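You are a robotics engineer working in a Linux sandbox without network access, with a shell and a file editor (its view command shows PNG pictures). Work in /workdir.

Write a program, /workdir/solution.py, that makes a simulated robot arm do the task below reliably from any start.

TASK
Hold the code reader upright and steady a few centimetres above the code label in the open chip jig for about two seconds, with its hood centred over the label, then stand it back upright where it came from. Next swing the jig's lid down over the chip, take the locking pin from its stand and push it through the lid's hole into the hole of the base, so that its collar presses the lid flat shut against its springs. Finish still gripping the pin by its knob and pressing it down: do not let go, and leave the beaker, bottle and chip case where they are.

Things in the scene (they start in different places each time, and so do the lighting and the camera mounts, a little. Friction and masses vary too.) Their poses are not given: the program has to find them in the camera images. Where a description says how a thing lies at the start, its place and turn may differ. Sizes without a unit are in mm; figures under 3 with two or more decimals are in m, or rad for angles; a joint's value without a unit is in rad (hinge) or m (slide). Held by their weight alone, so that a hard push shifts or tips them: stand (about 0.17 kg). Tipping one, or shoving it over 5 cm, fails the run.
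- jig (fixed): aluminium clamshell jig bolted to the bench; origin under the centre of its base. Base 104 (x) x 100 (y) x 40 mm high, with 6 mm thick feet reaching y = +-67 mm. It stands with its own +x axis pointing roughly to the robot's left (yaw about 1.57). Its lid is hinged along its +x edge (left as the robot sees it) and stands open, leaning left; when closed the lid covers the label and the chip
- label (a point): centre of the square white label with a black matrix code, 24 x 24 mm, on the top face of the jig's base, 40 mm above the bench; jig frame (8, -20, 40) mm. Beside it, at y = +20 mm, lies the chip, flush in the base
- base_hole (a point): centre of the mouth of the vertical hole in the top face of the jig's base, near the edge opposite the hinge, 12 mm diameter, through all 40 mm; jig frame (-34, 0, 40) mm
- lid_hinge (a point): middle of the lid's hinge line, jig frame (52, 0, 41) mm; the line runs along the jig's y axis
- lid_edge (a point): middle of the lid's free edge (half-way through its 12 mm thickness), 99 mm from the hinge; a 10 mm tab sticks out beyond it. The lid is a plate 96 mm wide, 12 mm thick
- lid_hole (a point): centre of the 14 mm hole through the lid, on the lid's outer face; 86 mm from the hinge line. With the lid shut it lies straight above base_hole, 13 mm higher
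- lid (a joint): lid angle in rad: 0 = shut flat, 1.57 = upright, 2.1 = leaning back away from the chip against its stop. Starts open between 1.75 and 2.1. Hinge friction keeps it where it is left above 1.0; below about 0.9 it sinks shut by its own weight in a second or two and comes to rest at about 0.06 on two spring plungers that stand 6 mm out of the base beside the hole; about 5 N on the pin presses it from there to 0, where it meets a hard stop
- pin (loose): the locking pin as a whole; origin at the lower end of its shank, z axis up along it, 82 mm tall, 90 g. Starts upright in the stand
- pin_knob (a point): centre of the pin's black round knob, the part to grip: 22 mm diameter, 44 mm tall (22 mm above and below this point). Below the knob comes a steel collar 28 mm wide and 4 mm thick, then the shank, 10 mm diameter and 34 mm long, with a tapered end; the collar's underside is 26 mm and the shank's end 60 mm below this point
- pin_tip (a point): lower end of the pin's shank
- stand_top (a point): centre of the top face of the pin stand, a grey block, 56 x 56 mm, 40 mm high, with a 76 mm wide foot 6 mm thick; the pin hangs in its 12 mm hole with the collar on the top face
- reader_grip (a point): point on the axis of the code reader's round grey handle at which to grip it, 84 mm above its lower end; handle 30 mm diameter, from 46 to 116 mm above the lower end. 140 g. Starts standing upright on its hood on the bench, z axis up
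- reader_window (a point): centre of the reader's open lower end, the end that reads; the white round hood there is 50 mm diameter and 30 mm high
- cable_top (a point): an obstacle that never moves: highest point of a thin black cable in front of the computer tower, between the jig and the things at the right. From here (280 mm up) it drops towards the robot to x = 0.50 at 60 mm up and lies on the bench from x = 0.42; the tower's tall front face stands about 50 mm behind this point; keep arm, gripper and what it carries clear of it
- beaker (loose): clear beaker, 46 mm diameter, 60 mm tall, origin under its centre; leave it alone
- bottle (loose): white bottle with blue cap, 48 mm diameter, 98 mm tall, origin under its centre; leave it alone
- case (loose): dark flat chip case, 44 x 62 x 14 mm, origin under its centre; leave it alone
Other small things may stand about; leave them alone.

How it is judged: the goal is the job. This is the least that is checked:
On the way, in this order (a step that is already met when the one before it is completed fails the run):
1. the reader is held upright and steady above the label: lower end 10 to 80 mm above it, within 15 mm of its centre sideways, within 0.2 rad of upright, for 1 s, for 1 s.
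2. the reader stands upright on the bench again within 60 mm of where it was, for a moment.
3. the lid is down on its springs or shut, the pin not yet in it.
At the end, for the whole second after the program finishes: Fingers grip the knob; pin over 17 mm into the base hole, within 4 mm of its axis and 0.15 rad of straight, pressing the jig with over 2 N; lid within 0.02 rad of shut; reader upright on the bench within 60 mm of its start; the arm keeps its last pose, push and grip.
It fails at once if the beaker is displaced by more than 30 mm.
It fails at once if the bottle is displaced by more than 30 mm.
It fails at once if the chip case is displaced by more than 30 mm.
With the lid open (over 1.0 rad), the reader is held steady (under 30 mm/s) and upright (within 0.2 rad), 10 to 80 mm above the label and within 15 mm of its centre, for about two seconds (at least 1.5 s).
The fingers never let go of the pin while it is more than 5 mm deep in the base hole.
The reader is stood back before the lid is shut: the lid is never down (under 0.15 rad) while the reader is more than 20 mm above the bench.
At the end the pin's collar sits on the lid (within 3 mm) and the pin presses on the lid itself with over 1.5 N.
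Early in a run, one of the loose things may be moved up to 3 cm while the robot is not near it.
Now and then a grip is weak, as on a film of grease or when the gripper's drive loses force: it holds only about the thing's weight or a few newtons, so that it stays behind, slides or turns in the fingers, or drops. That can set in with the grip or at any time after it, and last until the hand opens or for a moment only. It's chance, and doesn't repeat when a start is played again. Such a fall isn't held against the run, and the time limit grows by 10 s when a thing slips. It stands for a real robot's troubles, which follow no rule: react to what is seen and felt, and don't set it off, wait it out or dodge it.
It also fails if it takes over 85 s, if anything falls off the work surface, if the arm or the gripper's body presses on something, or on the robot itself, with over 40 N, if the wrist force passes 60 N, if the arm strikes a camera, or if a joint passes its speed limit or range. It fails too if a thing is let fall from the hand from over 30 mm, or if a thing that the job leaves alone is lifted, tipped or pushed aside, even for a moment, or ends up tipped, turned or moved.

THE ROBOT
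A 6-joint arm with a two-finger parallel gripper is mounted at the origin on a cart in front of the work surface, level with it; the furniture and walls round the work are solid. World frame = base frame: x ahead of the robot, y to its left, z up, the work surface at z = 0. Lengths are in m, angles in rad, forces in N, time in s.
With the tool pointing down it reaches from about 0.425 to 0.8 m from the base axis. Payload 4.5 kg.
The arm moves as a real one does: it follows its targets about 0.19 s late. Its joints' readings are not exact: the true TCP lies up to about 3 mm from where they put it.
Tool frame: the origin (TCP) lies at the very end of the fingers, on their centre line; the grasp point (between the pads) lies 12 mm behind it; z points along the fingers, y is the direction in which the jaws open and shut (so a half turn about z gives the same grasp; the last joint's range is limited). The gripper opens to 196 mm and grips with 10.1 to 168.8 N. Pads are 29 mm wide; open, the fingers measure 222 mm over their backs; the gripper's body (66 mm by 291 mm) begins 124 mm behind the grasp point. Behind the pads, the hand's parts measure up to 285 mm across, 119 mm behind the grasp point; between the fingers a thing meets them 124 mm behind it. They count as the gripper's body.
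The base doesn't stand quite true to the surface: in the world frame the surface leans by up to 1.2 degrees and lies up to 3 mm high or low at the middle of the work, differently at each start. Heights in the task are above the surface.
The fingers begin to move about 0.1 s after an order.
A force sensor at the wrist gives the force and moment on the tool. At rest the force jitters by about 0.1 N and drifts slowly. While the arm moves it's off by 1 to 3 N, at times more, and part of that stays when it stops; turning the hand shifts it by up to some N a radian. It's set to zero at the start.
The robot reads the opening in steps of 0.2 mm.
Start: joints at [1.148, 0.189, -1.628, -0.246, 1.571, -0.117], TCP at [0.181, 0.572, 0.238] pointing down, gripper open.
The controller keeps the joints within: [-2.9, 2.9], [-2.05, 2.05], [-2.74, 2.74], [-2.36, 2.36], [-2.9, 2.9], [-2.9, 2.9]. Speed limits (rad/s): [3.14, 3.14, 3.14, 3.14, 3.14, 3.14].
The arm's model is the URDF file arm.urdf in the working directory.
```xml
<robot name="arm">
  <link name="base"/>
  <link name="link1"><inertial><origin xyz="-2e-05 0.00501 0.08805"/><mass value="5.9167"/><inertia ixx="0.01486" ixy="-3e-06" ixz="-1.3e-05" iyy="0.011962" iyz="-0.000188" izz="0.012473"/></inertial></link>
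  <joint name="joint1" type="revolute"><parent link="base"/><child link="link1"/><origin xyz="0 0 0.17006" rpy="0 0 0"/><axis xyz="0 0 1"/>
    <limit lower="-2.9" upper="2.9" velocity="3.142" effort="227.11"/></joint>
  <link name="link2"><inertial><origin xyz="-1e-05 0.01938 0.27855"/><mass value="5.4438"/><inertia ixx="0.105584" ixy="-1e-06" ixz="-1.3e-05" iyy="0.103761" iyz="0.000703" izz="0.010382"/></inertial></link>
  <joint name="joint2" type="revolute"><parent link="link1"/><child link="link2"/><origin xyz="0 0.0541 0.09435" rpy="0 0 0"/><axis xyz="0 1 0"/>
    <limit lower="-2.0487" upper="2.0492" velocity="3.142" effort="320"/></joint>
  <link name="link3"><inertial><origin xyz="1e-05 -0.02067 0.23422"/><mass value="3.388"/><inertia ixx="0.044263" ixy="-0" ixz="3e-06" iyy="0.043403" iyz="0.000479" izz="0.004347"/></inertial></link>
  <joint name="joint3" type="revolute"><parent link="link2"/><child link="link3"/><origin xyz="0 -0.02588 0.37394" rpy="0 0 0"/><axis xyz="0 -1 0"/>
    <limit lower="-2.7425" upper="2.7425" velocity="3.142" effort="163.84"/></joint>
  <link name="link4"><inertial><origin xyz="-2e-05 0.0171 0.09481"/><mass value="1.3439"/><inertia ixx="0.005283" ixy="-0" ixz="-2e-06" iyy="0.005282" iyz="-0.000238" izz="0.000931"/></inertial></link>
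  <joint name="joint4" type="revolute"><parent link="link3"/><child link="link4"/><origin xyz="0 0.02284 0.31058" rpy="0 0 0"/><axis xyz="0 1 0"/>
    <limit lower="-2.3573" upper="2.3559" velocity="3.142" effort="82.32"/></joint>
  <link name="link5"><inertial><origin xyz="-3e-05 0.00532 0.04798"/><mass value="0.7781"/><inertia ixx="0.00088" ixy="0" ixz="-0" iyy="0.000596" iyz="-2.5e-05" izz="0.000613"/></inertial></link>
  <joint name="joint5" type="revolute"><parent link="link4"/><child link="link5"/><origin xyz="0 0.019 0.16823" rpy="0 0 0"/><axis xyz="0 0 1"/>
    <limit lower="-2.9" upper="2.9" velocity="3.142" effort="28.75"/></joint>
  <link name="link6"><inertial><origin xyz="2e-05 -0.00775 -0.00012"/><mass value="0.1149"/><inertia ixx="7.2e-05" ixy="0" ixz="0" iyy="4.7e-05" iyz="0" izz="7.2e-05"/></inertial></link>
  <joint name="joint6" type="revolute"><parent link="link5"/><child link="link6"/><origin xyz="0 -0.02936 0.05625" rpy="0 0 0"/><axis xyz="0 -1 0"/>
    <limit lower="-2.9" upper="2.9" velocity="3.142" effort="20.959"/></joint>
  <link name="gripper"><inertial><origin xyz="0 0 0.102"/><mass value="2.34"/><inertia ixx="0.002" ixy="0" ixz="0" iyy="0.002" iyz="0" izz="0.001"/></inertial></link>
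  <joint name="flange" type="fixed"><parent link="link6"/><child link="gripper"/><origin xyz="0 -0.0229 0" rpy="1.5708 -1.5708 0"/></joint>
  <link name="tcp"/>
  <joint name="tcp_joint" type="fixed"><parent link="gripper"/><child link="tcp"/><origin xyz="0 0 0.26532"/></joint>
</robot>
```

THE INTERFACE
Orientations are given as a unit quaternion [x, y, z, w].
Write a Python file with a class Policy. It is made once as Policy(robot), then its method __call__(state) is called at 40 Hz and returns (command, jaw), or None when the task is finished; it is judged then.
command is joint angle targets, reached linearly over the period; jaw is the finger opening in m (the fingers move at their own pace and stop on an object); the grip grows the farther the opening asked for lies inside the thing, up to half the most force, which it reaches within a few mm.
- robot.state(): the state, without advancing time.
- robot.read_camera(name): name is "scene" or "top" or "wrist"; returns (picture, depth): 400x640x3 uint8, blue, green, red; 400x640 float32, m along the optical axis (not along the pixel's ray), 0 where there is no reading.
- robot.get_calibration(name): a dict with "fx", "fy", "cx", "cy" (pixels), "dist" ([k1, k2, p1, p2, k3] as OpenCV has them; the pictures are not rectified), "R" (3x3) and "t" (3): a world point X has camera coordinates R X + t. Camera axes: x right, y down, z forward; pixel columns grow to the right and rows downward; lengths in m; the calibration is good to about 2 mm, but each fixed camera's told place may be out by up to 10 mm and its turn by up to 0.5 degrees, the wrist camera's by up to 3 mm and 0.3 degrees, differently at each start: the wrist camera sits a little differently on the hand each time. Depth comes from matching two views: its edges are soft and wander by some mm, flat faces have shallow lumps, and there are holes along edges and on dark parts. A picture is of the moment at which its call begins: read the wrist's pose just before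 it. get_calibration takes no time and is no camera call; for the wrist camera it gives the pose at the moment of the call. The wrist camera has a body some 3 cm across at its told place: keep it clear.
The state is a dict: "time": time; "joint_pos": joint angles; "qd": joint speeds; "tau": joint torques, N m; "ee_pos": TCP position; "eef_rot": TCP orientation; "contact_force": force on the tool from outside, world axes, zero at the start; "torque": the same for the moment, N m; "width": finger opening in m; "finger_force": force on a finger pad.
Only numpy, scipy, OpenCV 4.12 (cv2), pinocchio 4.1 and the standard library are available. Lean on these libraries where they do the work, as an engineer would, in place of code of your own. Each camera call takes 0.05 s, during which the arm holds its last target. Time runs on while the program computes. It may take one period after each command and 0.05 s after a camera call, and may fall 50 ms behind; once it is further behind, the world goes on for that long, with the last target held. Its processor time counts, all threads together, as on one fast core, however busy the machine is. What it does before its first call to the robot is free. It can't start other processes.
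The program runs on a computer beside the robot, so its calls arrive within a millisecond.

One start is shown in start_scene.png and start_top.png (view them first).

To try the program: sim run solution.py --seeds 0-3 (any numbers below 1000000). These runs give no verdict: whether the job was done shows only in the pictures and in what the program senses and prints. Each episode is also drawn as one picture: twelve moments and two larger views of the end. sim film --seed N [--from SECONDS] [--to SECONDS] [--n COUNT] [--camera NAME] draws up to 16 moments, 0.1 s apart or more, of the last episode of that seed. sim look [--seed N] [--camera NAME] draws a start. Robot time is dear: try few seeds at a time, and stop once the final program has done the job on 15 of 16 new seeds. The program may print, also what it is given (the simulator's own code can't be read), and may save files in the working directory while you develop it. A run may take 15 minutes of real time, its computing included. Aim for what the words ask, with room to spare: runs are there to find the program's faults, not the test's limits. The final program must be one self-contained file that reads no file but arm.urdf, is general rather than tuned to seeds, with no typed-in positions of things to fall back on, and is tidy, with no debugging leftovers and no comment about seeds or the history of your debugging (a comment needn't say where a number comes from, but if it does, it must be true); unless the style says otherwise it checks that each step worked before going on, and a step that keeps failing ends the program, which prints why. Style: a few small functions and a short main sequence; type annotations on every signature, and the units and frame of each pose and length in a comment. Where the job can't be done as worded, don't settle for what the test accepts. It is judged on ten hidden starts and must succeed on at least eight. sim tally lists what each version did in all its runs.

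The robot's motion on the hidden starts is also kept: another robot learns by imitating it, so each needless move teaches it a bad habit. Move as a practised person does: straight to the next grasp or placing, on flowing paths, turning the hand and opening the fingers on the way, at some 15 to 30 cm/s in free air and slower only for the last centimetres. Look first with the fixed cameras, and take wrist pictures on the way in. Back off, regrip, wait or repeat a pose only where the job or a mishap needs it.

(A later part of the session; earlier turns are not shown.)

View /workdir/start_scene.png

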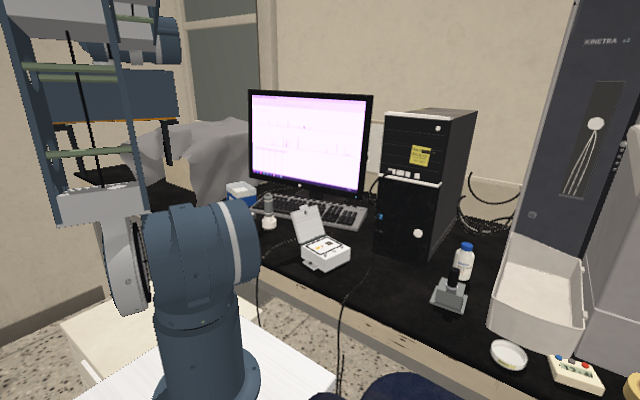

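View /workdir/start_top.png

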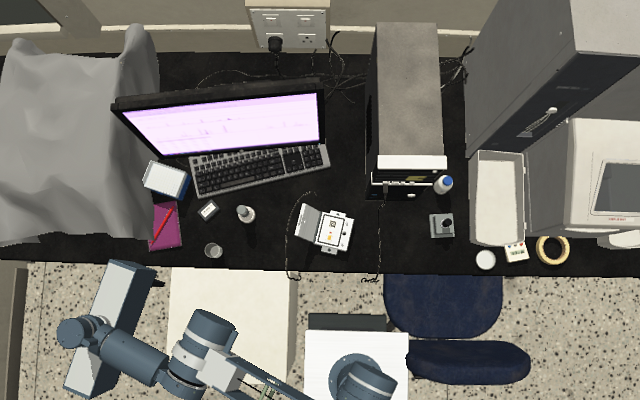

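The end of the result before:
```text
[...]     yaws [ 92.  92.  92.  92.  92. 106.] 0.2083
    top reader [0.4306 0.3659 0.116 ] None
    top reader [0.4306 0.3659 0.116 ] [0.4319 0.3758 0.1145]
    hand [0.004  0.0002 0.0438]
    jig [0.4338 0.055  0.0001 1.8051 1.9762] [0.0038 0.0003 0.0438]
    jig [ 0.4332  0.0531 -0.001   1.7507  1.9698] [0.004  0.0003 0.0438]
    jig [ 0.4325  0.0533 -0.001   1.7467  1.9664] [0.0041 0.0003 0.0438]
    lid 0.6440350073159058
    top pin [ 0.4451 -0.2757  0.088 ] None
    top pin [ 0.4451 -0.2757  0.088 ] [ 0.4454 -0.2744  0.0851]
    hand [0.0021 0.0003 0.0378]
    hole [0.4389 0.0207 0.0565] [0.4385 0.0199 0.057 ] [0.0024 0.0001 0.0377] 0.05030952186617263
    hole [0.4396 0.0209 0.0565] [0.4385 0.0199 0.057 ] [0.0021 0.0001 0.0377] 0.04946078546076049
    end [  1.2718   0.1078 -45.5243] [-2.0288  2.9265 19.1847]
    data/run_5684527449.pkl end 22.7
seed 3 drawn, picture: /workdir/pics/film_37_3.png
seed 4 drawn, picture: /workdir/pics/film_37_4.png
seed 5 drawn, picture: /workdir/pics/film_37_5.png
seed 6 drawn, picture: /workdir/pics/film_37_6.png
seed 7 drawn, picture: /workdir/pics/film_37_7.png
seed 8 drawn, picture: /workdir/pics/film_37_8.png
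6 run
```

```bash
cd /workdir; cat > dev/v5.py <<'E'
import sys;sys.path.insert(0,'dev')
from lg import *
from top import cloud
import glob
rows=[[],[],[]]
for f in sorted(glob.glob('data/run_56*'))[:6]:
    V,tr,B=load(f);done=set()
    for n,st,c,(im,z) in V:
        if n!='wrist' or st['finger_force']<30: continue
        k=int(st['width']<.025)
        if k in done: 
            if k+2 in done: continue
            done.add(k+2)
        else: done.add(k);continue
        T=pin.XYZQUATToSE3(np.r_[st['ee_pos'],st['eef_rot']]);P=S.apply(T.inverse(),cloud(im,z,c)[0])
        img=np.zeros((600,320,3),'u1')
        for m,col in(((abs(P[:,1])<.004),(0,255,0)),((abs(abs(P[:,1])-st['width']/2-.006)<.002),(0,0,255))):
            for p in P[m]: cv2.circle(img,(int(160+p[0]*4000),int(220+p[2]*4000)),1,col,-1)
        for x in range(-40,41,10): cv2.line(img,(160+x*4,0),(160+x*4,600),(70,70,70) if x else (200,200,200))
        for x in range(-50,100,10): cv2.line(img,(0,220+x*4),(320,220+x*4),(70,70,70) if x else (200,200,200))
        rows[k].append(img)
cv2.imwrite('data/w.png',np.vstack([np.hstack(r) for r in rows[:2]]))
E
python3 dev/v5.py
```

View /workdir/data/w.png

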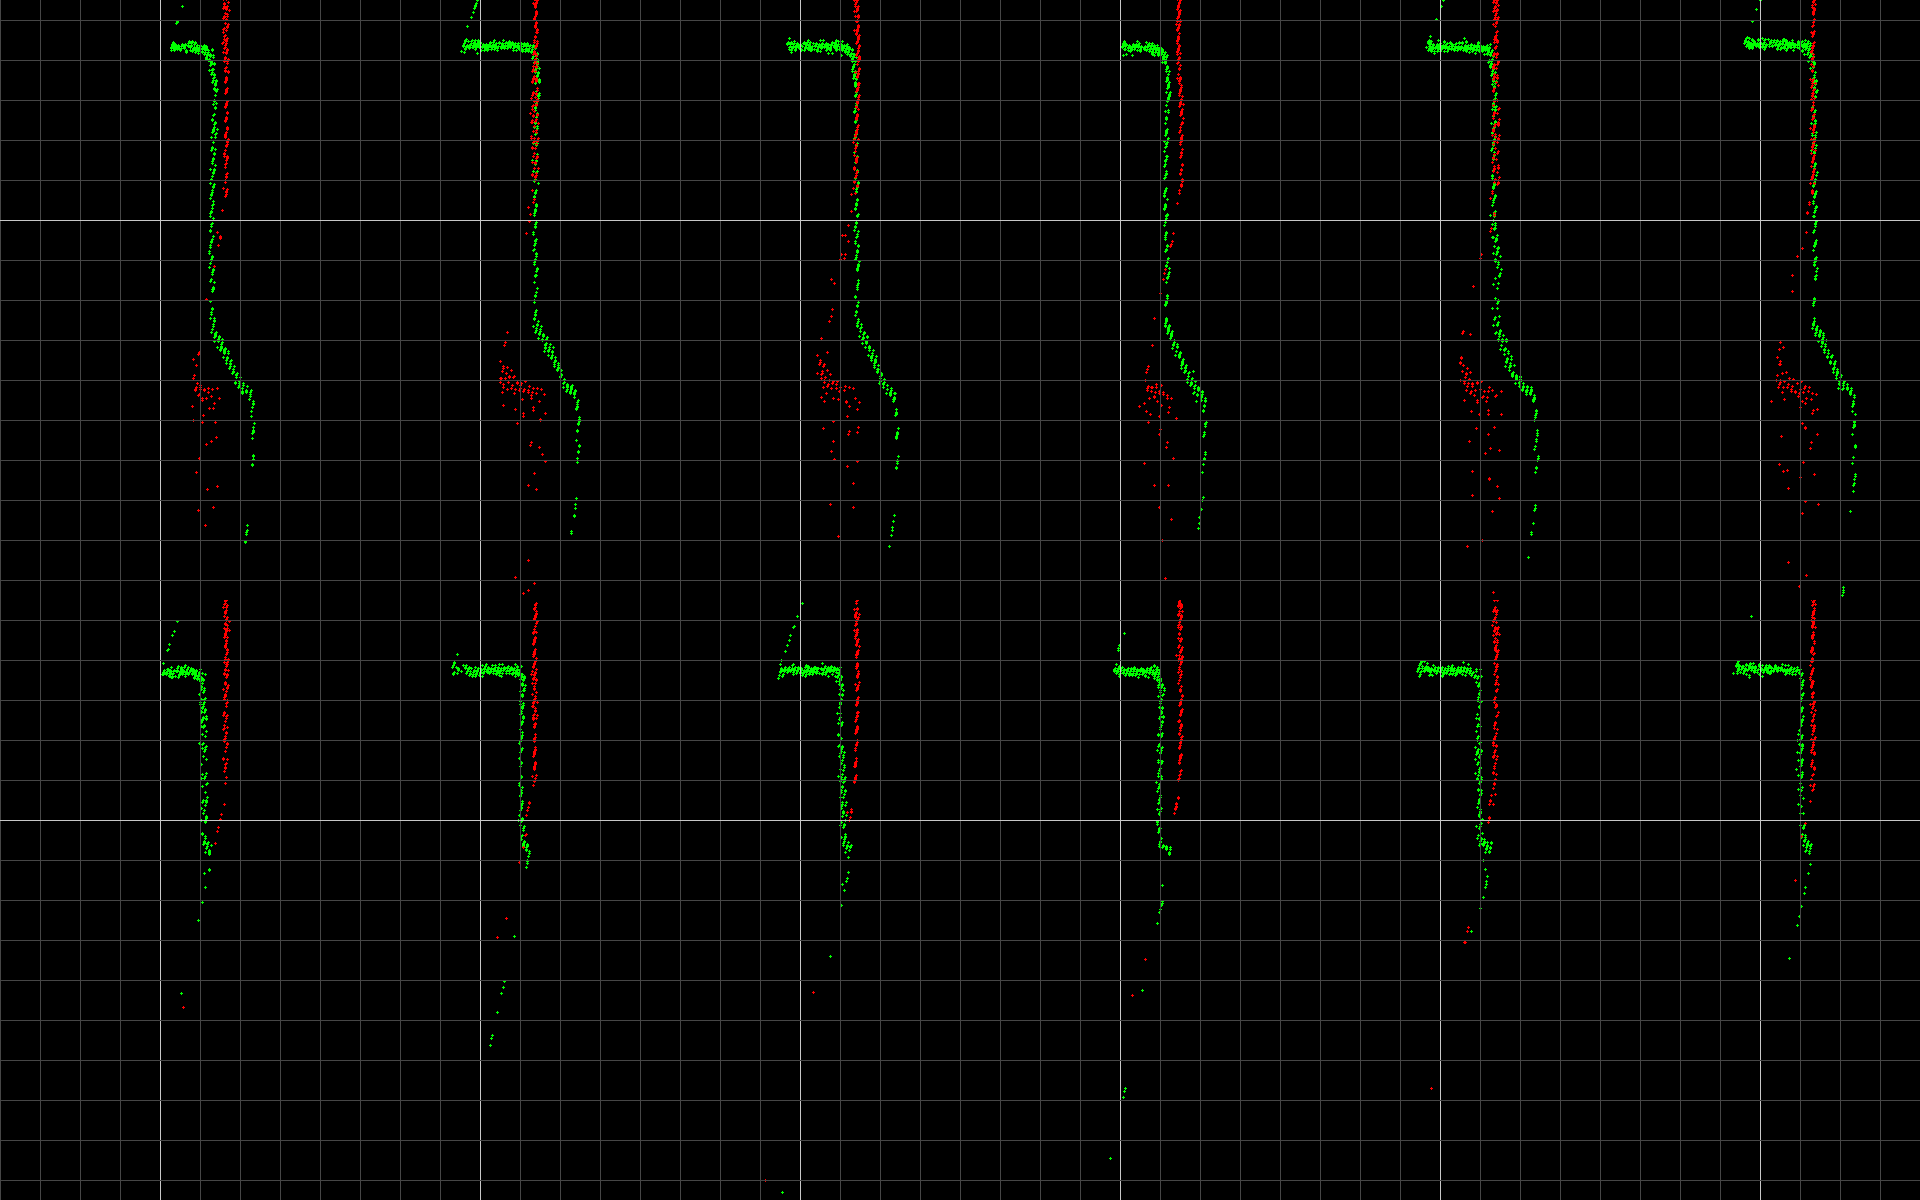

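```bash
cd /workdir; cp solution.py dev/v1.py; python3 - <<'E'
s=open('solution.py').read()
head='''"""Read the chip jig's label with the code reader, shut the jig's lid and lock it with the pin.

Lengths are in m, angles in rad, forces in N and times in s. Unless a comment names another frame, points
and poses are in the bench frame: the world frame, tilted and raised so that the bench top is z = 0.
A hand pose is [x, y, z, yaw, tilt] of the TCP. Yaw is the heading of the tool's x axis, on which side the
camera sits; tilt leans the hand from upright towards that side.
A jig pose is [x, y, z, yaw, lid angle] of the jig's origin.
"""
from collections.abc import Callable, Generator
from dataclasses import dataclass, field
from itertools import product
from typing import Any

import cv2
import numpy as np
import pinocchio as pin
from scipy import ndimage
from scipy.interpolate import BPoly
from scipy.optimize import least_squares
from scipy.spatial.distance import cdist
from scipy.spatial.transform import Rotation

Array = np.ndarray
Steps = Generator[None, None, Any]  # a piece of motion: yields once per control period

cv2.setNumThreads(1)

DT = 0.025  # s, control period
TRIES = 4  # attempts at a step before giving up
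Z = np.array([0, 0, 1.0])
UP = np.array([0, 0, 1.0, 0, 0])  # upwards, as a change of hand pose
POSE_SCALE = np.array([1, 1, 1, 0.15, 0.3])  # m of path that a unit of each hand pose entry counts for

WORK_LOW, WORK_HIGH = np.array([0.33, -0.33]), np.array([0.63, 0.55])  # m, xy corners of the area searched
WORK_MIDDLE = np.append((WORK_LOW + WORK_HIGH) / 2, 0)
CELL, MAP_ORIGIN, MAP_SHAPE = 0.005, np.array([0.05, -0.65]), (160, 300)  # height maps: m, xy in m, cells
LAYER, LAYERS = 0.01, 48  # m, height step of the free-room maps, and their number

# m, jig frame
LABEL = np.array([0.008, -0.020, 0.040])
HINGE = np.array([0.052, 0, 0.041])
LID_HOLE = np.array([-0.034, 0, 0.058])  # with the lid resting on its springs
PIN_SEAT = np.array([-0.034, 0, 0.019])  # the pin's tip when its collar holds the lid shut
SPRUNG = 0.06  # rad, lid angle on the springs
READ_GAP, READ_TIME = 0.035, 2.0  # m from label to hood; s
PRESS = 13.0  # N on the pin at the end


class Failure(Exception):
    """A step did not work; the message says why."""


@dataclass(frozen=True, eq=False)
class Thing:
    """A round thing to be carried. Heights are in m above its lower end, along its axis."""
    name: str
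    profile: Array  # outline as rows of (radius, height), from the centre of the top downwards
    grip: float  # height of the TCP when gripping

    @property
    def height(self) -> float:
        return self.profile[0, 1]

    @property
    def radius(self) -> float:
        return self.profile[1, 0]  # m, where it is gripped


READER = Thing("reader", np.array([(0, 116), (15, 116), (15, 46), (25, 30), (25, 0)]) / 1000, 0.072)
PIN = Thing("pin", np.array([(0, 82), (11, 82), (11, 38), (14, 38), (14, 34), (5, 34), (5, 0)]) / 1000, 0.044)
PIN_IN_STAND = 0.006  # m from the bench to the pin's tip


@dataclass
class Stance:
    """Where a round thing is: its lower end (m) and the unit axis towards its top, in one frame."""
    foot: Array
    axis: Array = field(default_factory=Z.copy)

    def moved(self, frame: pin.SE3) -> "Stance":
        return Stance(frame.act(self.foot), frame.rotation @ self.axis)


@dataclass
class View:
    """One depth picture."""
    points: Array  # m
    eye: Array  # m, the camera's place
    tool: pin.SE3  # the tool's pose at that moment


@dataclass
class Scene:
    """What is known about the bench."""
    clutter: Array  # m, points on everything but the jig, the reader and the pin
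    cable: Array  # m, points along the top of the cable
    jig: Array  # jig pose
    things: dict[Thing, Stance]  # where each was last seen out of the hand
    top_camera: pin.SE3  # corrects the points that the top camera gives
    yaws: dict[str, float] = field(default_factory=dict)  # rad, the hand's planned yaw at each stop

'''
see=s[s.index("# ---------------------------------------------------------------- seeing"):s.index("def blobs(")]
rest='''def blobs(points: Array) -> list[Array]:
    """Split points into the heaps that stand apart when seen from above."""
    filled = ndimage.binary_closing(height_map(points) > -1, np.ones((2, 2)))
    labels, count = ndimage.label(ndimage.binary_opening(filled, np.ones((3, 3))))
    owner = labels[cells(points)]
    return [points[owner == k] for k in range(1, count + 1) if np.sum(owner == k) > 40]


def top_of(blob: Array) -> Array:
    """Middle (m) of a heap's highest face."""
    return np.median(blob[blob[:, 2] > np.percentile(blob[:, 2], 97) - 0.008], axis=0)


def thing_distance(thing: Thing, stance: Stance, points: Array) -> Array:
    """Signed distance (m) of points from a thing's surface; stance and points share a frame."""
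    offset = points - stance.foot
    along = offset @ stance.axis
    flat = np.c_[np.linalg.norm(offset - np.outer(along, stance.axis), axis=1), along][:, None] - thing.profile[:-1]
    edges = np.diff(thing.profile, axis=0)
    share = np.clip((flat * edges).sum(axis=2) / (edges ** 2).sum(axis=1), 0, 1)
    gaps = np.linalg.norm(flat - share[..., None] * edges, axis=2)
    outward = flat[..., 1] * edges[:, 0] - flat[..., 0] * edges[:, 1]
    nearest = np.arange(len(points)), gaps.argmin(axis=1)
    return np.copysign(gaps[nearest], outward[nearest])


def fit_thing(points: Array, thing: Thing, guess: Stance, shifts: Array, turns: Array) -> tuple[Stance, float]:
    """Fit a thing to points, moving it only along the rows of shifts and turning it about those of turns.

    Returns its stance, in the points' frame, and the share of the points that lie on it.
    """
    points = points[::max(1, len(points) // 300)].astype(float)

    def stance(change: Array) -> Stance:
        axis = pin.exp3(change[len(shifts):] @ turns / 0.04) @ guess.axis  # turns count as m at a 0.04 m lever
        return Stance(guess.foot + change[:len(shifts)] @ shifts + thing.grip * (guess.axis - axis), axis)

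    fit = least_squares(lambda change: thing_distance(thing, stance(change), points), np.zeros(len(shifts) + len(turns)),
                        loss="soft_l1", f_scale=0.0007, x_scale=0.005, max_nfev=15, ftol=1e-3)
    return stance(fit.x), float(np.mean(abs(fit.fun) < 0.002))


def find_upright(view: View, thing: Thing, guess: Array) -> Stance | None:
    """The thing, if it stands within about 0.06 m of where its lower end is guessed to be."""
    points = near(away_from_hand(view), guess, 0.085)
    top = guess[2] + thing.height
    found = []
    for blob in blobs(points[abs(points[:, 2] - top) < 0.02]):
        centre = top_of(blob)
        upper = near(points[points[:, 2] > top - 0.035], centre, thing.radius + 0.012)
        stance, share = fit_thing(upper, thing, Stance(centre - thing.height * Z), np.eye(3), np.empty((0, 3)))
        if share > 0.7 and abs(stance.foot[2] - guess[2]) < 0.008:
            found.append(stance)
    return min(found, key=lambda stance: np.linalg.norm(stance.foot - guess), default=None)


def find_held(view: View, thing: Thing, last: Stance) -> Stance | None:
    """The thing between the fingers, in the tool frame, starting from where it last was there."""
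    local = apply(view.tool.inverse(), near(view.points, view.tool.translation, 0.1))
    local = local[(abs(local[:, 1]) < 0.6 * thing.radius) & (abs(local[:, 2] + 0.01) < 0.05)]
    slides = [Stance(last.foot - slide * last.axis, last.axis) for slide in np.arange(-0.008, 0.045, 0.004)]
    guess = max(slides, key=lambda stance: np.sum(abs(thing_distance(thing, stance, local[::4])) < 0.003))
    local = local[abs(thing_distance(thing, guess, local)) < 0.008]
    if len(local) < 60:
        return None
    stance, share = fit_thing(local, thing, guess, np.eye(3), np.eye(3)[1:2])
    return stance if share > 0.7 else None


def find_hole(view: View, jig: Array) -> Array | None:
    """Centre (m) of the mouth of the hole in the lowered lid: the disc through which the camera sees deeper."""
    lid = jig_frame(jig) * pin.SE3(pin.exp3(np.array([0, SPRUNG, 0])), LID_HOLE)  # on its face, at the hole
    local, eye = apply(lid.inverse(), near(view.points, jig, 0.1)), lid.actInv(view.eye)
    face = near(local[abs(local[:, 2]) < 0.007], np.array([0.015, 0]), 0.025)
    if len(face) < 200:
        return None
    level = np.median(face[:, 2])
    local = local[local[:, 2] < level + 0.004]
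    crossing = eye[:2] + (local - eye)[:, :2] * (level - eye[2]) / (local[:, 2:] - eye[2])  # of ray and face
    close = np.linalg.norm(crossing, axis=1) < 0.021
    deep = np.clip((level - local[close, 2]) / 0.003 - 1, -1, 1)  # -1 on the face, 1 well below it
    centres = np.mgrid[-0.01:0.0101:0.0005, -0.01:0.0101:0.0005].reshape(2, -1).T
    radius = cdist(centres, crossing[close])
    inside = np.clip((0.0068 - radius) / 0.0015, -1, 1) * (radius < 0.011)
    score = np.maximum(inside, 0) @ deep + np.minimum(inside, 0) @ np.maximum(deep, 0)
    best = radius[score.argmax()]
    hole, rim = deep[best < 0.006], deep[(best > 0.008) & (best < 0.011)]
    if len(hole) < 25 or hole.mean() < 0.7 or len(rim) < 40 or rim.mean() > -0.5:
        return None
    return lid.act(np.append(np.average(centres, axis=0, weights=np.exp((score - score.max()) / 1.5)), level))


def pick_blob(found: list[Array], name: str, length: tuple, height: tuple, median: tuple) -> Array:
    """The heap whose length, top height and median height (m) lie in the given ranges."""
    fits = [blob for blob in found if height[0] < top_of(blob)[2] < height[1]
            and length[0] < np.sqrt(12 * np.linalg.eigvalsh(np.cov(blob[:, :2].T))[1]) < length[1]
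            and median[0] < np.median(blob[:, 2]) < median[1]]
    if not fits:
        raise Failure(f"the {name} is not to be seen")
    return max(fits, key=lambda blob: np.sum(abs(blob[:, 2] - np.mean(height)) < 0.006))


def find_cable(points: Array) -> Array:
    """Points (m) along the top of the cable, from its plug in the tower's face out to where it drops."""
    tall = within(points[points[:, 2] > 0.18], WORK_LOW, WORK_HIGH)
    face = np.percentile(tall[tall[:, 2] > 0.33, 0], 3)
    plug = tall[tall[:, 0] < face - 0.012]
    if len(plug) == 0:
        raise Failure("the cable is not to be seen")
    return np.linspace([face - 0.055, np.median(plug[:, 1]), 0.29], [face, np.median(plug[:, 1]), 0.29], 20)


def survey(view: View, correction: pin.SE3) -> Scene:
    """Find everything in the top camera's picture, taken with the arm off the bench."""
    points = apply(correction, view.points)
    points = points[(points[:, 2] > 0.01) & (points[:, 0] > np.where(points[:, 2] > 0.2, 0.38, 0.3))]
    found = blobs(within(points[(points[:, 2] > 0.025) & (points[:, 2] < 0.16)], WORK_LOW, WORK_HIGH))
    body = pick_blob(found, "jig", (0.11, 0.22), (0.1, 0.16), (0.03, 0.06))
    base, lid = body[body[:, 2] < 0.05].mean(axis=0), body[body[:, 2] > 0.08].mean(axis=0)
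    jig = fit_jig(body, view.eye, np.array([*base[:2], 0, np.arctan2(lid[1] - base[1], lid[0] - base[0]), 1.9]))
    if jig is None:
        raise Failure("the jig's shape does not fit the picture")
    reader = top_of(pick_blob(found, "reader", (0.02, 0.06), (0.106, 0.126), (0.045, 0.1)))
    knob = top_of(pick_blob(found, "pin", (0.045, 0.08), (0.07, 0.1), (0.03, 0.055)))
    taken = (abs(jig_distance(jig, points, view.eye)) < 0.02) | (cdist(points[:, :2], [reader[:2]])[:, 0] < 0.042) \\
        | (cdist(points[:, :2], [knob[:2]])[:, 0] < 0.025) & (points[:, 2] > 0.045)
    things = {READER: Stance(np.append(reader[:2], 0)), PIN: Stance(np.append(knob[:2], PIN_IN_STAND))}
    return Scene(points[~taken | (points[:, 2] > 0.17)], find_cable(points), jig, things, correction)


# ---------------------------------------------------------------- planning

def tool_frame(pose: Array) -> pin.SE3:
    """The tool's frame at a hand pose."""
    return pin.SE3(Rotation.from_euler("ZYX", [pose[3], pose[4], np.pi]).as_matrix(), pose[:3].copy())


def usual_grip(thing: Thing) -> Stance:
    """A thing's stance in the tool frame when it is gripped straight from above."""
    return Stance(thing.grip * Z, -Z)


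def holding_pose(held: Stance, foot: Array, yaw: float) -> Array:
    """The hand pose that puts a thing, held so in the tool frame, upright with its lower end at foot (m)."""
    pose = np.array([0, 0, 0, yaw, np.arctan2(-held.axis[0], -held.axis[2])])
    pose[:3] = foot - tool_frame(pose).rotation @ held.foot
    return pose


def jig_points(jig: Array) -> Array:
    """Points (m) on top of the jig's base and lid."""
    sheet = np.mgrid[-0.108:0.001:0.004, -0.05:0.051:0.004, 0:1].reshape(3, -1).T
    lid = (sheet + 0.012 * Z) @ pin.exp3(np.array([0, jig[4], 0])).T
    return apply(jig_frame(jig), np.vstack([sheet, lid]) + HINGE)


def room_map(scene: Scene, wanted: Thing | None = None) -> Array:
    """For each height layer and map cell, the level distance (m) to anything that tall, the wanted thing apart."""
    heights = ndimage.grey_opening(ndimage.grey_closing(height_map(scene.clutter), 2), 2)
    tops = [stance.foot + thing.height * stance.axis for thing, stance in scene.things.items() if thing != wanted]
    heights = np.maximum.reduce([heights, height_map(jig_points(scene.jig)),
                                 ndimage.maximum_filter(height_map(scene.cable), (1, 3)),
                                 ndimage.maximum_filter(height_map(np.array(tops)), 7)])
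    free = [(heights < max(k * LAYER, 0.02)).astype(np.uint8) for k in range(LAYERS)]
    return CELL * (np.array([cv2.distanceTransform(layer, cv2.DIST_L2, 5) for layer in free]) - 0.5)


def hand_shape(jaw: float, hanging: float = 0.0) -> Array:
    """The hand as upright columns: rows of tool x, tool y, height of the lower end above the TCP, radius (m).

    jaw is the opening, and hanging how far a carried thing reaches below the TCP (m).
    """
    body = [(0, y, height, 0.033) for y in np.linspace(-0.113, 0.113, 9) for height in (0.131, 0.22)]
    corners = [(x, y, 0.131, 0.008) for x in (-0.027, 0.027) for y in (-0.14, 0.14)]
    fingers = [(0, side * (jaw / 2 + 0.006), 0, 0.016) for side in (-1, 1)]
    camera_and_wrist = [(0.07, 0, 0.228, 0.02), (0, 0, 0.27, 0.045)]
    return np.array(body + corners + fingers + camera_and_wrist + [(0, 0, -hanging, 0.025 if hanging else 0)])


def crowding(room: Array, shape: Array, poses: Array) -> Array:
    """Cost of hand poses: rises as the hand comes within 35 mm of something, or the arm runs out of range."""
    x, y, z, yaw, tilt = np.moveaxis(poses[..., None], -2, 0)
    ahead = shape[:, 0] * np.cos(tilt) + shape[:, 2] * np.sin(tilt)
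    low = z + shape[:, 2] * np.cos(tilt) - shape[:, 0] * np.sin(tilt)
    place = np.stack([x + ahead * np.cos(yaw) - shape[:, 1] * np.sin(yaw),
                      y + ahead * np.sin(yaw) + shape[:, 1] * np.cos(yaw)], axis=-1)
    layer = np.clip((low - 0.018) / LAYER, 0, LAYERS - 1).astype(int)
    gaps = room[(layer, *cells(place))] - shape[:, 3]
    twist = abs(yaw - np.arctan2(y, x))[..., 0]  # about the last joint's angle
    return ((np.maximum(0.035 - gaps, 0) / 0.015) ** 3).max(axis=-1) + 100 * np.maximum(twist - 2.72, 0) \\
        + 30 * np.maximum(0.36 - np.hypot(x, y)[..., 0], 0)


def choose_yaws(yaw: float, stops: list[tuple[Array, Array, Array]]) -> list[float]:
    """A yaw for each stop (room map, hand shape, TCP places in m) that keeps clear with little turning in all."""
    options = np.arange(-3.5, 3.8, 0.05)
    turn = abs(options[:, None] - options)
    cost, came_from = abs(options - yaw), []
    for room, shape, places in stops:
        poses = np.array([[[*place, option, 0] for place in np.atleast_2d(places)] for option in options])
        onward = (cost + crowding(room, shape, poses).max(axis=1))[:, None] + turn + 0.05 * turn ** 2
        came_from.append(onward.argmin(axis=0))
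        cost = onward.min(axis=0)
    chosen = [int(cost.argmin())]
    for step in reversed(came_from):
        chosen.append(step[chosen[-1]])
    return list(options[chosen[:0:-1]])


def clearest(room: Array, shape: Array, held: Stance, foot: Array, yaw: float, swing: float = 0.6) -> Array:
    """The holding pose at this yaw, turned by up to swing only if it has become cramped there."""
    turns = np.linspace(-swing, swing, 25)
    poses = np.array([holding_pose(held, foot, yaw + turn) for turn in turns])
    return poses[np.argmin(crowding(room, shape, poses) + 6 * abs(turns))]


def curve(controls: Array, count: int) -> Array:
    """Samples of the Bezier curve with these control points (first axis)."""
    return BPoly(np.asarray(controls, float)[:, None], [0, 1])(np.linspace(0, 1, count))


def route(room: Array, shape: Array, start: Array, end: Array, rising: bool = True) -> Array:
    """Hand poses along the shortest clear arch that comes down on end."""
    rise = min(0.04, np.linalg.norm((end - start) * POSE_SCALE) / 4)
    arches = []
    for lift, pull, timing in product(np.arange(0, 0.31, 0.05), np.arange(-0.12, 0.21, 0.04),
                                      ((0, 0), (0.3, 0.7), (1, 1))):
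        middle = start + np.outer((0.1, 0.9), end - start) + [-pull, 0, rise + lift, 0, 0]
        middle[:, 3:] = start[3:] + np.outer(timing, end[3:] - start[3:])
        arches.append([start, start + rising * rise * UP, *middle, end + rise * UP, end])
    paths = curve(np.moveaxis(arches, 0, 1), 31)
    lengths = np.linalg.norm(np.diff(paths, axis=0) * POSE_SCALE, axis=-1)
    off_bench = 20 * np.maximum(WORK_LOW[0] + 0.04 - paths[1:, :, 0], 0)
    cost = (lengths * (1 + 3 * crowding(room, shape, paths[1:]) + off_bench)).sum(axis=0)
    return curve(arches[cost.argmin()], 150)


def pace(path: Array, speed: float) -> Array:
    """One hand pose per control period along a path: up to speed (m/s), easing in, out and round bends."""
    along = np.append(0, np.cumsum(np.linalg.norm(np.diff(path, axis=0) * POSE_SCALE, axis=1) + 1e-9))
    marks = np.linspace(0, along[-1], max(8, int(along[-1] / 0.003)))
    even = np.array([np.interp(marks, along, column) for column in path.T]).T
    bend = np.linalg.norm(np.gradient(np.gradient(even[:, :3], marks, axis=0), marks, axis=0), axis=1)
    limit = np.minimum(speed ** 2, 1.2 / np.maximum(bend, 1e-6))  # squared speed; 1.2 m/s2 in bends
    limit[[0, -1]] = 0
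    ahead = marks - marks[:, None]
    speeds = np.sqrt((limit + 2 * ahead * np.where(ahead > 0, 0.45, -0.7)).min(axis=1))  # m/s2 braking, starting
    times = np.append(0, np.cumsum(2 * np.diff(marks) / (speeds[1:] + speeds[:-1])))
    ticks = np.arange(-DT, times[-1] + 3 * DT, DT)
    poses = np.array([np.interp(ticks, times, column) for column in even.T]).T
    return ndimage.uniform_filter1d(poses, 5, axis=0, mode="nearest")


def lid_stroke(jig: Array) -> Array:
    """TCP places (m) that drop behind the open lid and sweep it over to about 0.6 rad, from where it sinks."""
    behind = 0.045 - 0.105 * np.cos(min(jig[4] + 0.1, 2.1))
    controls = [(behind, 0, 0.11), (behind, 0, 0.062), (behind - 0.02, 0, 0.066), (0, 0, 0.072),
                (-0.025, 0, 0.066), (-0.04, 0, 0.05)]  # m from the hinge, jig axes
    return apply(jig_frame(jig), curve(controls, 40) + HINGE)


def plan_yaws(scene: Scene, yaw: float) -> dict[str, float]:
    """The hand's yaw at each stop of the job, starting from this one."""
    jig, reader, pin_foot = jig_frame(scene.jig), scene.things[READER].foot, scene.things[PIN].foot
    room = room_map(replace(scene, jig=np.append(scene.jig[:4], 0)), PIN)
    at_reader = (room_map(scene, READER), hand_shape(opening(READER)), reader + READER.grip * Z)
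    stops = {"reader": at_reader,
             "label": (room, hand_shape(0), jig.act(LABEL) + (READ_GAP + READER.grip) * Z),
             "home": at_reader,
             "lid": (room, hand_shape(0), lid_stroke(scene.jig)[::13]),
             "pin": (room, hand_shape(opening(PIN)), pin_foot + PIN.grip * Z),
             "hole": (room, hand_shape(0)[:-5], jig.act(PIN_SEAT) + PIN.grip * Z)}
    return dict(zip(stops, choose_yaws(yaw, list(stops.values()))))


def opening(thing: Thing) -> float:
    """Finger opening (m) with which to come down on a thing."""
    return 2 * thing.radius + 0.04


# ---------------------------------------------------------------- the arm

class Arm:
    """Streams hand poses to the robot, and gives its senses in the bench frame."""

    def __init__(self, robot: Any) -> None:
        self.model = pin.buildModelFromUrdf("arm.urdf")
        self.data, self.tcp = self.model.createData(), self.model.getFrameId("tcp")
        self.robot, self.state = robot, robot.state()
        self.rays: dict[str, Array] = {}  # per camera: each pixel's ray at depth 1, camera frame
        self.bench = pin.SE3.Identity()  # the bench frame in the world frame
        self.joints, self.jaw = np.array(self.state["joint_pos"]), self.state["width"]  # as ordered: rad, m
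        self.pose = self.hand_pose()  # as ordered
        self.queue = np.empty((0, 5))  # hand poses still to be ordered
        self.load: Thing | None = None
        self.held: Stance | None = None  # the load's stance, tool frame

    def tool(self) -> pin.SE3:
        return self.bench.actInv(pin.XYZQUATToSE3(np.append(self.state["ee_pos"], self.state["eef_rot"])))

    def hand_pose(self) -> Array:
        tool = self.tool()
        return np.append(tool.translation, Rotation.from_matrix(tool.rotation).as_euler("ZYX")[:2])

    def force(self) -> Array:
        return self.bench.rotation.T @ self.state["contact_force"]

    def look(self, camera: str = "wrist") -> View:
        self.state = self.robot.state()
        lens = self.robot.get_calibration(camera)
        depth = self.robot.read_camera(camera)[1]
        if camera not in self.rays:
            pixels = np.indices(depth.shape, np.float32)[::-1].reshape(2, -1).T.copy()
            matrix = np.array([[lens["fx"], 0, lens["cx"]], [0, lens["fy"], lens["cy"]], [0, 0, 1]])
            flat = cv2.undistortPoints(pixels[:, None], matrix, np.asarray(lens["dist"]))
            self.rays[camera] = cv2.convertPointsToHomogeneous(flat)[:, 0]
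        seen = np.flatnonzero(depth > 0.15)  # m; anything nearer is the gripper's own body
        frame = self.bench.actInv(pin.SE3(np.array(lens["R"]), np.array(lens["t"])).inverse())
        return View(apply(frame, self.rays[camera][seen] * depth.reshape(-1, 1)[seen]), frame.translation.copy(), self.tool())

    def solve(self, pose: Array, joints: Array) -> Array:
        """Joint angles for a hand pose, by Newton steps from nearby ones."""
        target = self.bench * tool_frame(pose)
        for _ in range(3):
            jacobian = pin.computeFrameJacobian(self.model, self.data, joints, self.tcp)
            pin.framesForwardKinematics(self.model, self.data, joints)
            joints = joints + np.linalg.solve(jacobian, pin.log6(self.data.oMf[self.tcp].actInv(target)).vector)
        return joints

    def step(self, pose: Array) -> Steps:
        """Order a hand pose for one period, then check the load and the wrist force."""
        joints = self.solve(pose, self.joints)
        if np.any(abs(joints) > self.model.upperPositionLimit - 0.01) or max(abs(joints - self.joints)) > 3.0 * DT:
            raise Failure(f"the arm cannot follow to {pose.round(3)}")
        self.joints, self.pose = joints, pose.copy()
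        yield
        if self.load and self.state["width"] < self.load.radius:
            name, self.load = self.load.name, None
            raise Failure(f"the {name} has slipped out of the fingers")

    def wait(self, seconds: float, until: Callable[[], bool] = lambda: False) -> Steps:
        for _ in range(round(seconds / DT)):
            if until():
                return
            yield from self.step(self.pose)

    def settle(self, tolerance: float) -> Steps:
        """Let the TCP catch up to within tolerance (m) of its order."""
        yield from self.wait(1.0, lambda: np.linalg.norm(self.tool().translation - self.pose[:3]) < tolerance)

    def plan(self, *path: Array, speed: float = 0.28) -> None:
        """Queue a move through hand poses, at up to speed (m/s)."""
        self.queue = pace(np.vstack([self.pose, *path]), speed)

    def aim(self, goal: Array) -> None:
        """Bend the queued move smoothly so that it ends at this hand pose."""
        change = goal - self.queue[-1]
        ticks = 8 + int(np.linalg.norm(change * POSE_SCALE) / 0.003)
        self.queue = np.pad(self.queue, ((0, max(0, ticks - len(self.queue))), (0, 0)), mode="edge")
        share = np.minimum(np.arange(1, len(self.queue) + 1) / ticks, 1)
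        self.queue += np.outer(share ** 2 * (3 - 2 * share), change)

    def run(self, left: float = 0.0, gone: float = np.inf) -> Steps:
        """Go on with the queued move until only left (m) of it remains, or for the length gone (m)."""
        while len(self.queue) and gone > 0:
            if np.linalg.norm(self.queue[:, :3] - self.queue[-1, :3], axis=1).max() < left:
                return
            pose, self.queue = self.queue[0], self.queue[1:]
            gone -= np.linalg.norm(pose[:3] - self.pose[:3])
            yield from self.step(pose)


# ---------------------------------------------------------------- the job

def look_round(arm: Arm) -> Scene:
    """Set the bench frame, find everything with the top camera and plan the hand's yaws."""
    top, wrist = arm.look("top"), arm.look()
    top_plane, wrist_plane = bench_plane(top.points), bench_plane(wrist.points)
    level = plane_frame(top_plane).inverse()
    shift = map_offset(apply(level, top.points), apply(plane_frame(wrist_plane).inverse(), wrist.points))
    arm.bench = plane_frame(np.append((top_plane + wrist_plane)[:2], wrist_plane[2]) / 2)
    arm.pose = arm.hand_pose()
    scene = survey(top, pin.SE3(np.eye(3), shift) * level)
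    scene.top_camera = scene.top_camera * arm.bench
    scene.yaws = plan_yaws(scene, arm.pose[3])
    print(scene.jig, [s.foot for s in scene.things.values()], np.degrees(list(scene.yaws.values())).round())
    return scene


def check_hold(arm: Arm) -> View:
    """Take a wrist picture and note how the load sits in the fingers now."""
    view = arm.look()
    held = find_held(view, arm.load, arm.held)
    print("%.1f" % arm.state["time"], "held", held and (held.foot * 1000, held.axis[0].round(3)))
    if held is None:
        raise Failure(f"the {arm.load.name} is not to be seen in the fingers")
    arm.held = held
    return view


def take(arm: Arm, scene: Scene, thing: Thing, lift: float) -> Steps:
    """Rise by lift (m), go to the upright thing, correcting the aim on the way down, and grip it."""
    room, shape, grip = room_map(scene, thing), hand_shape(opening(thing)), usual_grip(thing)
    goal = holding_pose(grip, scene.things[thing].foot, scene.yaws[thing.name])
    arm.jaw = opening(thing)
    arm.plan(route(room, shape, arm.pose + lift * UP, goal + 0.07 * UP, lift > 0), goal)
    yield from arm.run(left=0.075)
    view = arm.look()
    found = find_upright(view, thing, scene.things[thing].foot)
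    print(thing.name, scene.things[thing].foot, found and found.foot)
    if found is None:
        raise Failure(f"the {thing.name} is not where it was")
    scene.things[thing] = found
    arm.aim(clearest(room, shape, grip, found.foot, goal[3]))
    yield from arm.run()
    yield from arm.settle(0.005)
    yield from close_on(arm, thing, found)


def close_on(arm: Arm, thing: Thing, stance: Stance) -> Steps:
    """Close the fingers on the thing that stands so between them."""
    arm.jaw = 2 * thing.radius - 0.015
    yield from arm.wait(0.8, lambda: arm.state["finger_force"] > 40)
    if abs(arm.state["width"] - 2 * thing.radius) > 0.004:
        raise Failure(f"the fingers have not closed on the {thing.name}")
    arm.load, arm.held = thing, stance.moved(arm.tool().inverse())


def carry(arm: Arm, scene: Scene, lift: float, foot: Array, yaw: float, lead_in: Array) -> None:
    """Queue a move that lifts the load by lift (m) and brings its lower end to foot, last from foot + lead_in (m)."""
    room, shape = room_map(scene, arm.load), hand_shape(2 * arm.load.radius, arm.held.foot[2])
    goal = holding_pose(arm.held, foot, yaw)
    arm.plan(route(room, shape, arm.pose + lift * UP, goal + np.append(lead_in, (0, 0))), goal)


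def read_label(arm: Arm, scene: Scene) -> Steps:
    """Bring the reader over the label and hold it still there."""
    def spot() -> Array:
        return jig_frame(scene.jig).act(LABEL) + READ_GAP * Z

    yaw = scene.yaws["label"]
    carry(arm, scene, 0.02, spot(), yaw, 0.02 * Z)
    yield from arm.run(gone=0.06)
    check_hold(arm)
    for left in (0.09, 0.03):
        yield from arm.run(left)
        view = check_hold(arm)
        jig = fit_jig(away_from_hand(view, arm.load, arm.held), view.eye, scene.jig)
        print("jig", jig)
        scene.jig = scene.jig if jig is None else jig
        arm.aim(holding_pose(arm.held, spot(), yaw))
    yield from arm.run()
    yield from arm.settle(0.002)
    since = arm.state["time"]
    while arm.state["time"] < since + READ_TIME:
        check_hold(arm)
        yield from arm.wait(0.3)


def stand_back(arm: Arm, scene: Scene, home: Array) -> Steps:
    """Stand the reader with its lower end at home (m) and let go."""
    yaw = scene.yaws["home"]
    carry(arm, scene, 0.02, home + 0.0005 * Z, yaw, 0.03 * Z)
    yield from arm.run(left=0.07)
    check_hold(arm)
    arm.aim(holding_pose(arm.held, home + 0.0005 * Z, yaw))
    yield from arm.run()
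    yield from arm.settle(0.001)
    arm.load, arm.jaw = None, opening(READER)
    yield from arm.wait(0.5, lambda: arm.state["width"] > 2 * READER.radius + 0.01)


def shut_lid(arm: Arm, scene: Scene) -> Steps:
    """Sweep the lid over with the closed fingers."""
    stroke = np.array([[*place, scene.yaws["lid"], 0] for place in lid_stroke(scene.jig)])
    arm.plan(route(room_map(scene, READER), hand_shape(0.03), arm.pose + 0.06 * UP, stroke[0]), stroke)
    yield from arm.run(gone=0.11)
    arm.jaw = 0.0
    yield from arm.run()
    yield from arm.settle(0.008)
    angle = lid_angle(away_from_hand(arm.look()), scene.jig)
    print("lid", angle)
    if angle is None or angle > 0.85:
        raise Failure("the lid has not swung over")
    scene.jig[4] = SPRUNG


def aim_pin(arm: Arm, scene: Scene) -> Steps:
    """Bring the pin's tip to just above the lid's hole. Returns the hole's mouth (m)."""
    yaw, hole = scene.yaws["hole"], None
    lead_in = np.array([-0.012 * np.cos(yaw), -0.012 * np.sin(yaw), 0.06])  # lets the camera see past the collar
    carry(arm, scene, 0.045, jig_frame(scene.jig).act(LID_HOLE) + 0.006 * Z, yaw, lead_in)
    yield from arm.run(gone=0.07)
    check_hold(arm)
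    for left in (0.05, 0.03):
        yield from arm.run(left)
        seen = find_hole(check_hold(arm), scene.jig)
        print("hole", seen, jig_frame(scene.jig).act(LID_HOLE))
        if seen is not None:
            hole = seen
            arm.aim(holding_pose(arm.held, hole + 0.005 * Z, yaw))
    if hole is None:
        raise Failure("the hole in the lid is not to be seen")
    yield from arm.run()
    yield from arm.settle(0.002)
    return hole


def press_pin(arm: Arm, hole: Array) -> Steps:
    """Push the pin down from the hole's mouth (m), giving way sideways, until it presses steadily."""
    zero, steady = arm.force(), 0
    seat = hole[2] + PIN_SEAT[2] - LID_HOLE[2]
    start = arm.pose.copy()
    for _ in range(round(8 / DT)):
        force, tool = arm.force() - zero, arm.tool()
        to_go = tool.act(arm.held.foot)[2] - seat
        speed = min(np.clip(0.003 + 3 * to_go, 0.007, 0.02), (PRESS - force[2]) * (0.002 if force[2] < 8 else 0.0005))
        give = 0.0004 * force[:2] * (np.linalg.norm(force[:2]) > 2)  # m/s
        pose = arm.pose + DT * np.array([*give, -speed, 0, 0])
        if force[2] > 8:  # drop the lead that the order has built up over the arm
            pose[2] = max(pose[2], tool.translation[2] - 0.0016)
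        yield from arm.step(pose)
        steady = steady + 1 if abs(force[2] - PRESS) < 4 else 0
        if steady * DT > 0.3:
            break
    print("end", (tool.translation - start[:3]) * 1000, force, "to go %.1f" % (to_go * 1000))
    check_hold(arm)


def job(arm: Arm) -> Steps:
    scene = look_round(arm)
    yield from take(arm, scene, READER, 0)
    home = scene.things[READER].foot
    yield from read_label(arm, scene)
    yield from stand_back(arm, scene, home)
    yield from shut_lid(arm, scene)
    yield from take(arm, scene, PIN, 0.03)
    hole = yield from aim_pin(arm, scene)
    yield from press_pin(arm, hole)


'''
rest=rest.replace('hand_shape(0)[:-5]','hand_shape(0)')
away='''def away_from_hand(view: View, load: Thing | None = None, held: Stance | None = None) -> Array:
    """The picture's points (m) without the fingers and without a load held so in the tool frame."""
    local = apply(view.tool.inverse(), view.points)
    keep = (local[:, 2] > 0.004) | (abs(local[:, 0]) > 0.025)
    if load:
        close = np.flatnonzero(keep & (abs(local[:, 1]) < 0.04) & (abs(local[:, 0]) < 0.1))
        keep[close] = thing_distance(load, held, local[close]) > 0.008
    return view.points[keep]


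'''
open('solution.py','w').write(head.replace("dataclass, field","dataclass, field, replace")+"\n"+see+away+rest+s[s.index("class Policy"):])
E
OMP_NUM_THREADS=1 python3 dev/off.py | head -30;  bash dev/go.sh 4-5
```

```text
[0.427 0.087 0.001 1.871 1.916] [array([ 0.423, -0.197,  0.   ]), array([0.42 , 0.314, 0.006])] [69. 69. 69. 72. 72. 72.]
   t 0.24
[ 0.427  0.069 -0.001  1.263  1.962] [array([ 0.534, -0.251,  0.   ]), array([0.419, 0.39 , 0.006])] [-120. -100. -120.  -95.  -66.  -66.]
   t 0.23
[ 0.475  0.098 -0.001  1.631  1.993] [array([ 0.406, -0.152,  0.   ]), array([0.501, 0.376, 0.006])] [ 57.  63.  57.  95. 135. 135.]
   t 0.21
[ 0.492  0.045 -0.001  1.224  2.029] [array([ 0.467, -0.125,  0.   ]), array([0.49 , 0.353, 0.006])] [-152.  -92. -152.  -95. -117.  -97.]
   t 0.23
[0.482 0.092 0.    1.377 1.927] [array([0.383, 0.361, 0.   ]), array([ 0.432, -0.225,  0.006])] [-32. -32. -32. -32. -32. -32.]
   t 0.23
[ 0.443  0.04  -0.002  1.2    2.099] [array([ 0.425, -0.217,  0.   ]), array([0.438, 0.329, 0.006])] [ -3. -14. -26. -29. -29. -29.]
   t 0.24
[ 0.453  0.041 -0.001  1.458  1.829] [array([0.467, 0.418, 0.   ]), array([ 0.457, -0.217,  0.006])] [89. 89. 89. 89. 89. 89.]
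   t 0.22
[0.435 0.076 0.    1.328 2.045] [array([ 0.447, -0.213,  0.   ]), array([0.433, 0.332, 0.006])] [72. 77. 40. -0.  3.  3.]
   t 0.23
[ 0.435  0.05  -0.001  1.769  1.968] [array([0.43 , 0.366, 0.   ]), array([ 0.445, -0.276,  0.006])] [86. 86. 86. 86. 74. 80.]
   t 0.23
[ 0.504  0.082 -0.     1.79   1.98 ] [array([0.453, 0.357, 0.   ]), array([ 0.476, -0.15 ,  0.006])] [74. 74. 74. 74. 46. 66.]
   t 0.22
[ 0.45   0.089 -0.     1.277  2.006] [array([ 0.507, -0.288,  0.   ]), array([0.418, 0.415, 0.006])] [63. 69. 63. 80. 97. 97.]
   t 0.22
[0.473 0.035 0.    1.21  1.957] [array([0.428, 0.335, 0.   ]), array([ 0.463, -0.203,  0.006])] [ 97.  97.  95.  92. -23. -23.]
   t 0.21
[ 0.488  0.044 -0.001  1.301  2.07 ] [array([ 0.475, -0.256,  0.   ]), array([0.514, 0.319, 0.006])] [ 92.  95.  92.  92. -32. -32.]
   t 0.21
[ 0.44   0.126 -0.001  1.841  2.009] [array([0.486, 0.306, 0.   ]), array([ 0.416, -0.145,  0.006])] [100. 100. 100. 100. 100. 100.]
   t 0.22
[ 0.448  0.04  -0.001  1.377  1.808] [array([ 0.462, -0.247,  0.   ]), array([0.44 , 0.33 , 0.006])] [86. 92. 86. 89. 54. 34.]
   t 0.22
seed 4: ran (26.26 s, 0.18 s of it while the program computed)
  peaks (forces smoothed over 0.04 s; joint_speed as a share of its limit): {'wrist_N': 16.11, 'joint_speed': 0.27}
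  printed:
    [ 0.4434  0.0397 -0.0016  1.2004  2.0994] [array([ 0.4248, -0.2174,  0.    ]), array([0.4377, 0.3292, 0.006 ])] [ -3. -14. -20. -26. -29. -29.]
    reader [ 0.4248 -0.2174  0.    ] [ 0.4299 -0.2204 -0.0001]
    5.4 held (array([-0.2292, -0.3416, 72.8458]), np.float64(0.009))
    6.1 held (array([-0.7945, -0.2832, 72.8267]), np.float64(0.015))
    jig [0.4463 0.041  0.0011 1.2588 2.1079]
    6.5 held (array([-0.5809, -0.6857, 72.8743]), np.float64(0.013))
    jig [0.4461 0.0417 0.001  1.2519 2.1069]
    7.2 held (array([-0.5049, -0.3952, 72.926 ]), np.float64(0.014))
    7.5 held (array([-0.0047, -0.3269, 72.8859]), np.float64(0.008))
    7.9 held (array([-0.6934, -0.319 , 72.7777]), np.float64(0.015))
    8.2 held (array([-0.2283, -0.5728, 72.9684]), np.float64(0.011))
    8.6 held (array([-0.7481, -0.149 , 72.8775]), np.float64(0.014))
    8.9 held (array([-0.3767, -0.3208, 72.8416]), np.float64(0.012))
    10.7 held (array([-0.3289, -0.0963, 72.8756]), np.float64(0.011))
    lid 0.659774805289721
    pin [0.4377 0.3292 0.006 ] [0.4394 0.3287 0.0058]
    18.8 held (array([ 1.427 ,  0.0437, 45.0937]), np.float64(-0.018))
    20.4 held (array([ 1.1187, -0.0243, 45.1433]), np.float64(-0.012))
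    hole None [0.4355 0.0094 0.059 ]
    20.5 held (array([ 1.2475, -0.1254, 45.0338]), np.float64(-0.014))
    hole [0.4387 0.0102 0.0586] [0.4355 0.0094 0.059 ]
    end [  0.5028  -1.0845 -51.7267] [-3.8112 -1.2243 15.4943] to go -7.7
    24.9 held (array([ 4.8657, -0.1744, 38.9422]), np.float64(-0.079))
    data/run_6122353538.pkl end 24.9
    WEAK 254 [[18.4333, 49.39180995337665, 0.021041999999999998, 0.006999999999999999], [21.7583, 37.37820088863373, 0.021209, 0.006999999999999999], [24.9083, 37.39374498138204, 0.021376, 0.006999999999999999]]
seed 5: ran (24.75 s, 0.17 s of it while the program computed)
  peaks (forces smoothed over 0.04 s; joint_speed as a share of its limit): {'wrist_N': 18.47, 'joint_speed': 0.5}
  printed:
    [0.482  0.0918 0.0004 1.3766 1.9273] [array([0.3825, 0.3612, 0.    ]), array([ 0.4317, -0.2253,  0.006 ])] [-32. -32. -32. -32. -32. -32.]
    reader [0.3825 0.3612 0.    ] [ 0.3853  0.3647 -0.0017]
    3.9 held (array([-1.361 ,  0.3162, 72.7903]), np.float64(0.013))
    5.0 held (array([-1.2996,  0.6935, 72.8875]), np.float64(0.014))
    jig [ 0.4836  0.0899 -0.0012  1.3939  1.9242]
    5.3 held (array([-1.083 ,  0.0605, 72.8728]), np.float64(0.012))
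    jig [ 0.4829  0.0907 -0.0012  1.3881  1.9245]
    6.0 held (array([-1.2229,  0.2386, 72.9227]), np.float64(0.012))
    6.3 held (array([-1.1763,  0.4995, 72.9096]), np.float64(0.013))
    6.7 held (array([-1.5976,  0.0263, 72.757 ]), np.float64(0.016))
    7.0 held (array([-1.3288,  0.2132, 72.8359]), np.float64(0.013))
    7.4 held (array([-1.3312,  0.0832, 72.8527]), np.float64(0.013))
    7.8 held (array([-1.2146,  0.5473, 72.8203]), np.float64(0.013))
    9.7 held (array([-1.4706,  0.3616, 72.7883]), np.float64(0.016))
    lid 0.6314033529517722
    pin [ 0.4317 -0.2253  0.006 ] [ 0.4359 -0.2266  0.0029]
    17.2 held (array([ 3.1833,  0.9066, 45.2234]), np.float64(-0.04))
    19.2 held (array([ 1.0858,  0.5216, 45.2378]), np.float64(-0.009))
    hole [0.4784 0.057  0.0566] [0.4768 0.0573 0.0568]
    19.4 held (array([ 0.8911,  0.1672, 45.2318]), np.float64(-0.007))
    hole [0.479  0.0562 0.0565] [0.4768 0.0573 0.0568]
    end [  0.893    0.0818 -45.3485] [1.4512 0.5133 9.978 ] to go -1.3
    23.4 held (array([ 5.4531,  0.323 , 45.3155]), np.float64(-0.073))
    data/run_6114747757.pkl end 23.4
seed 4 drawn, picture: /workdir/pics/film_39_4.png
seed 5 drawn, picture: /workdir/pics/film_39_5.png
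2 run
```

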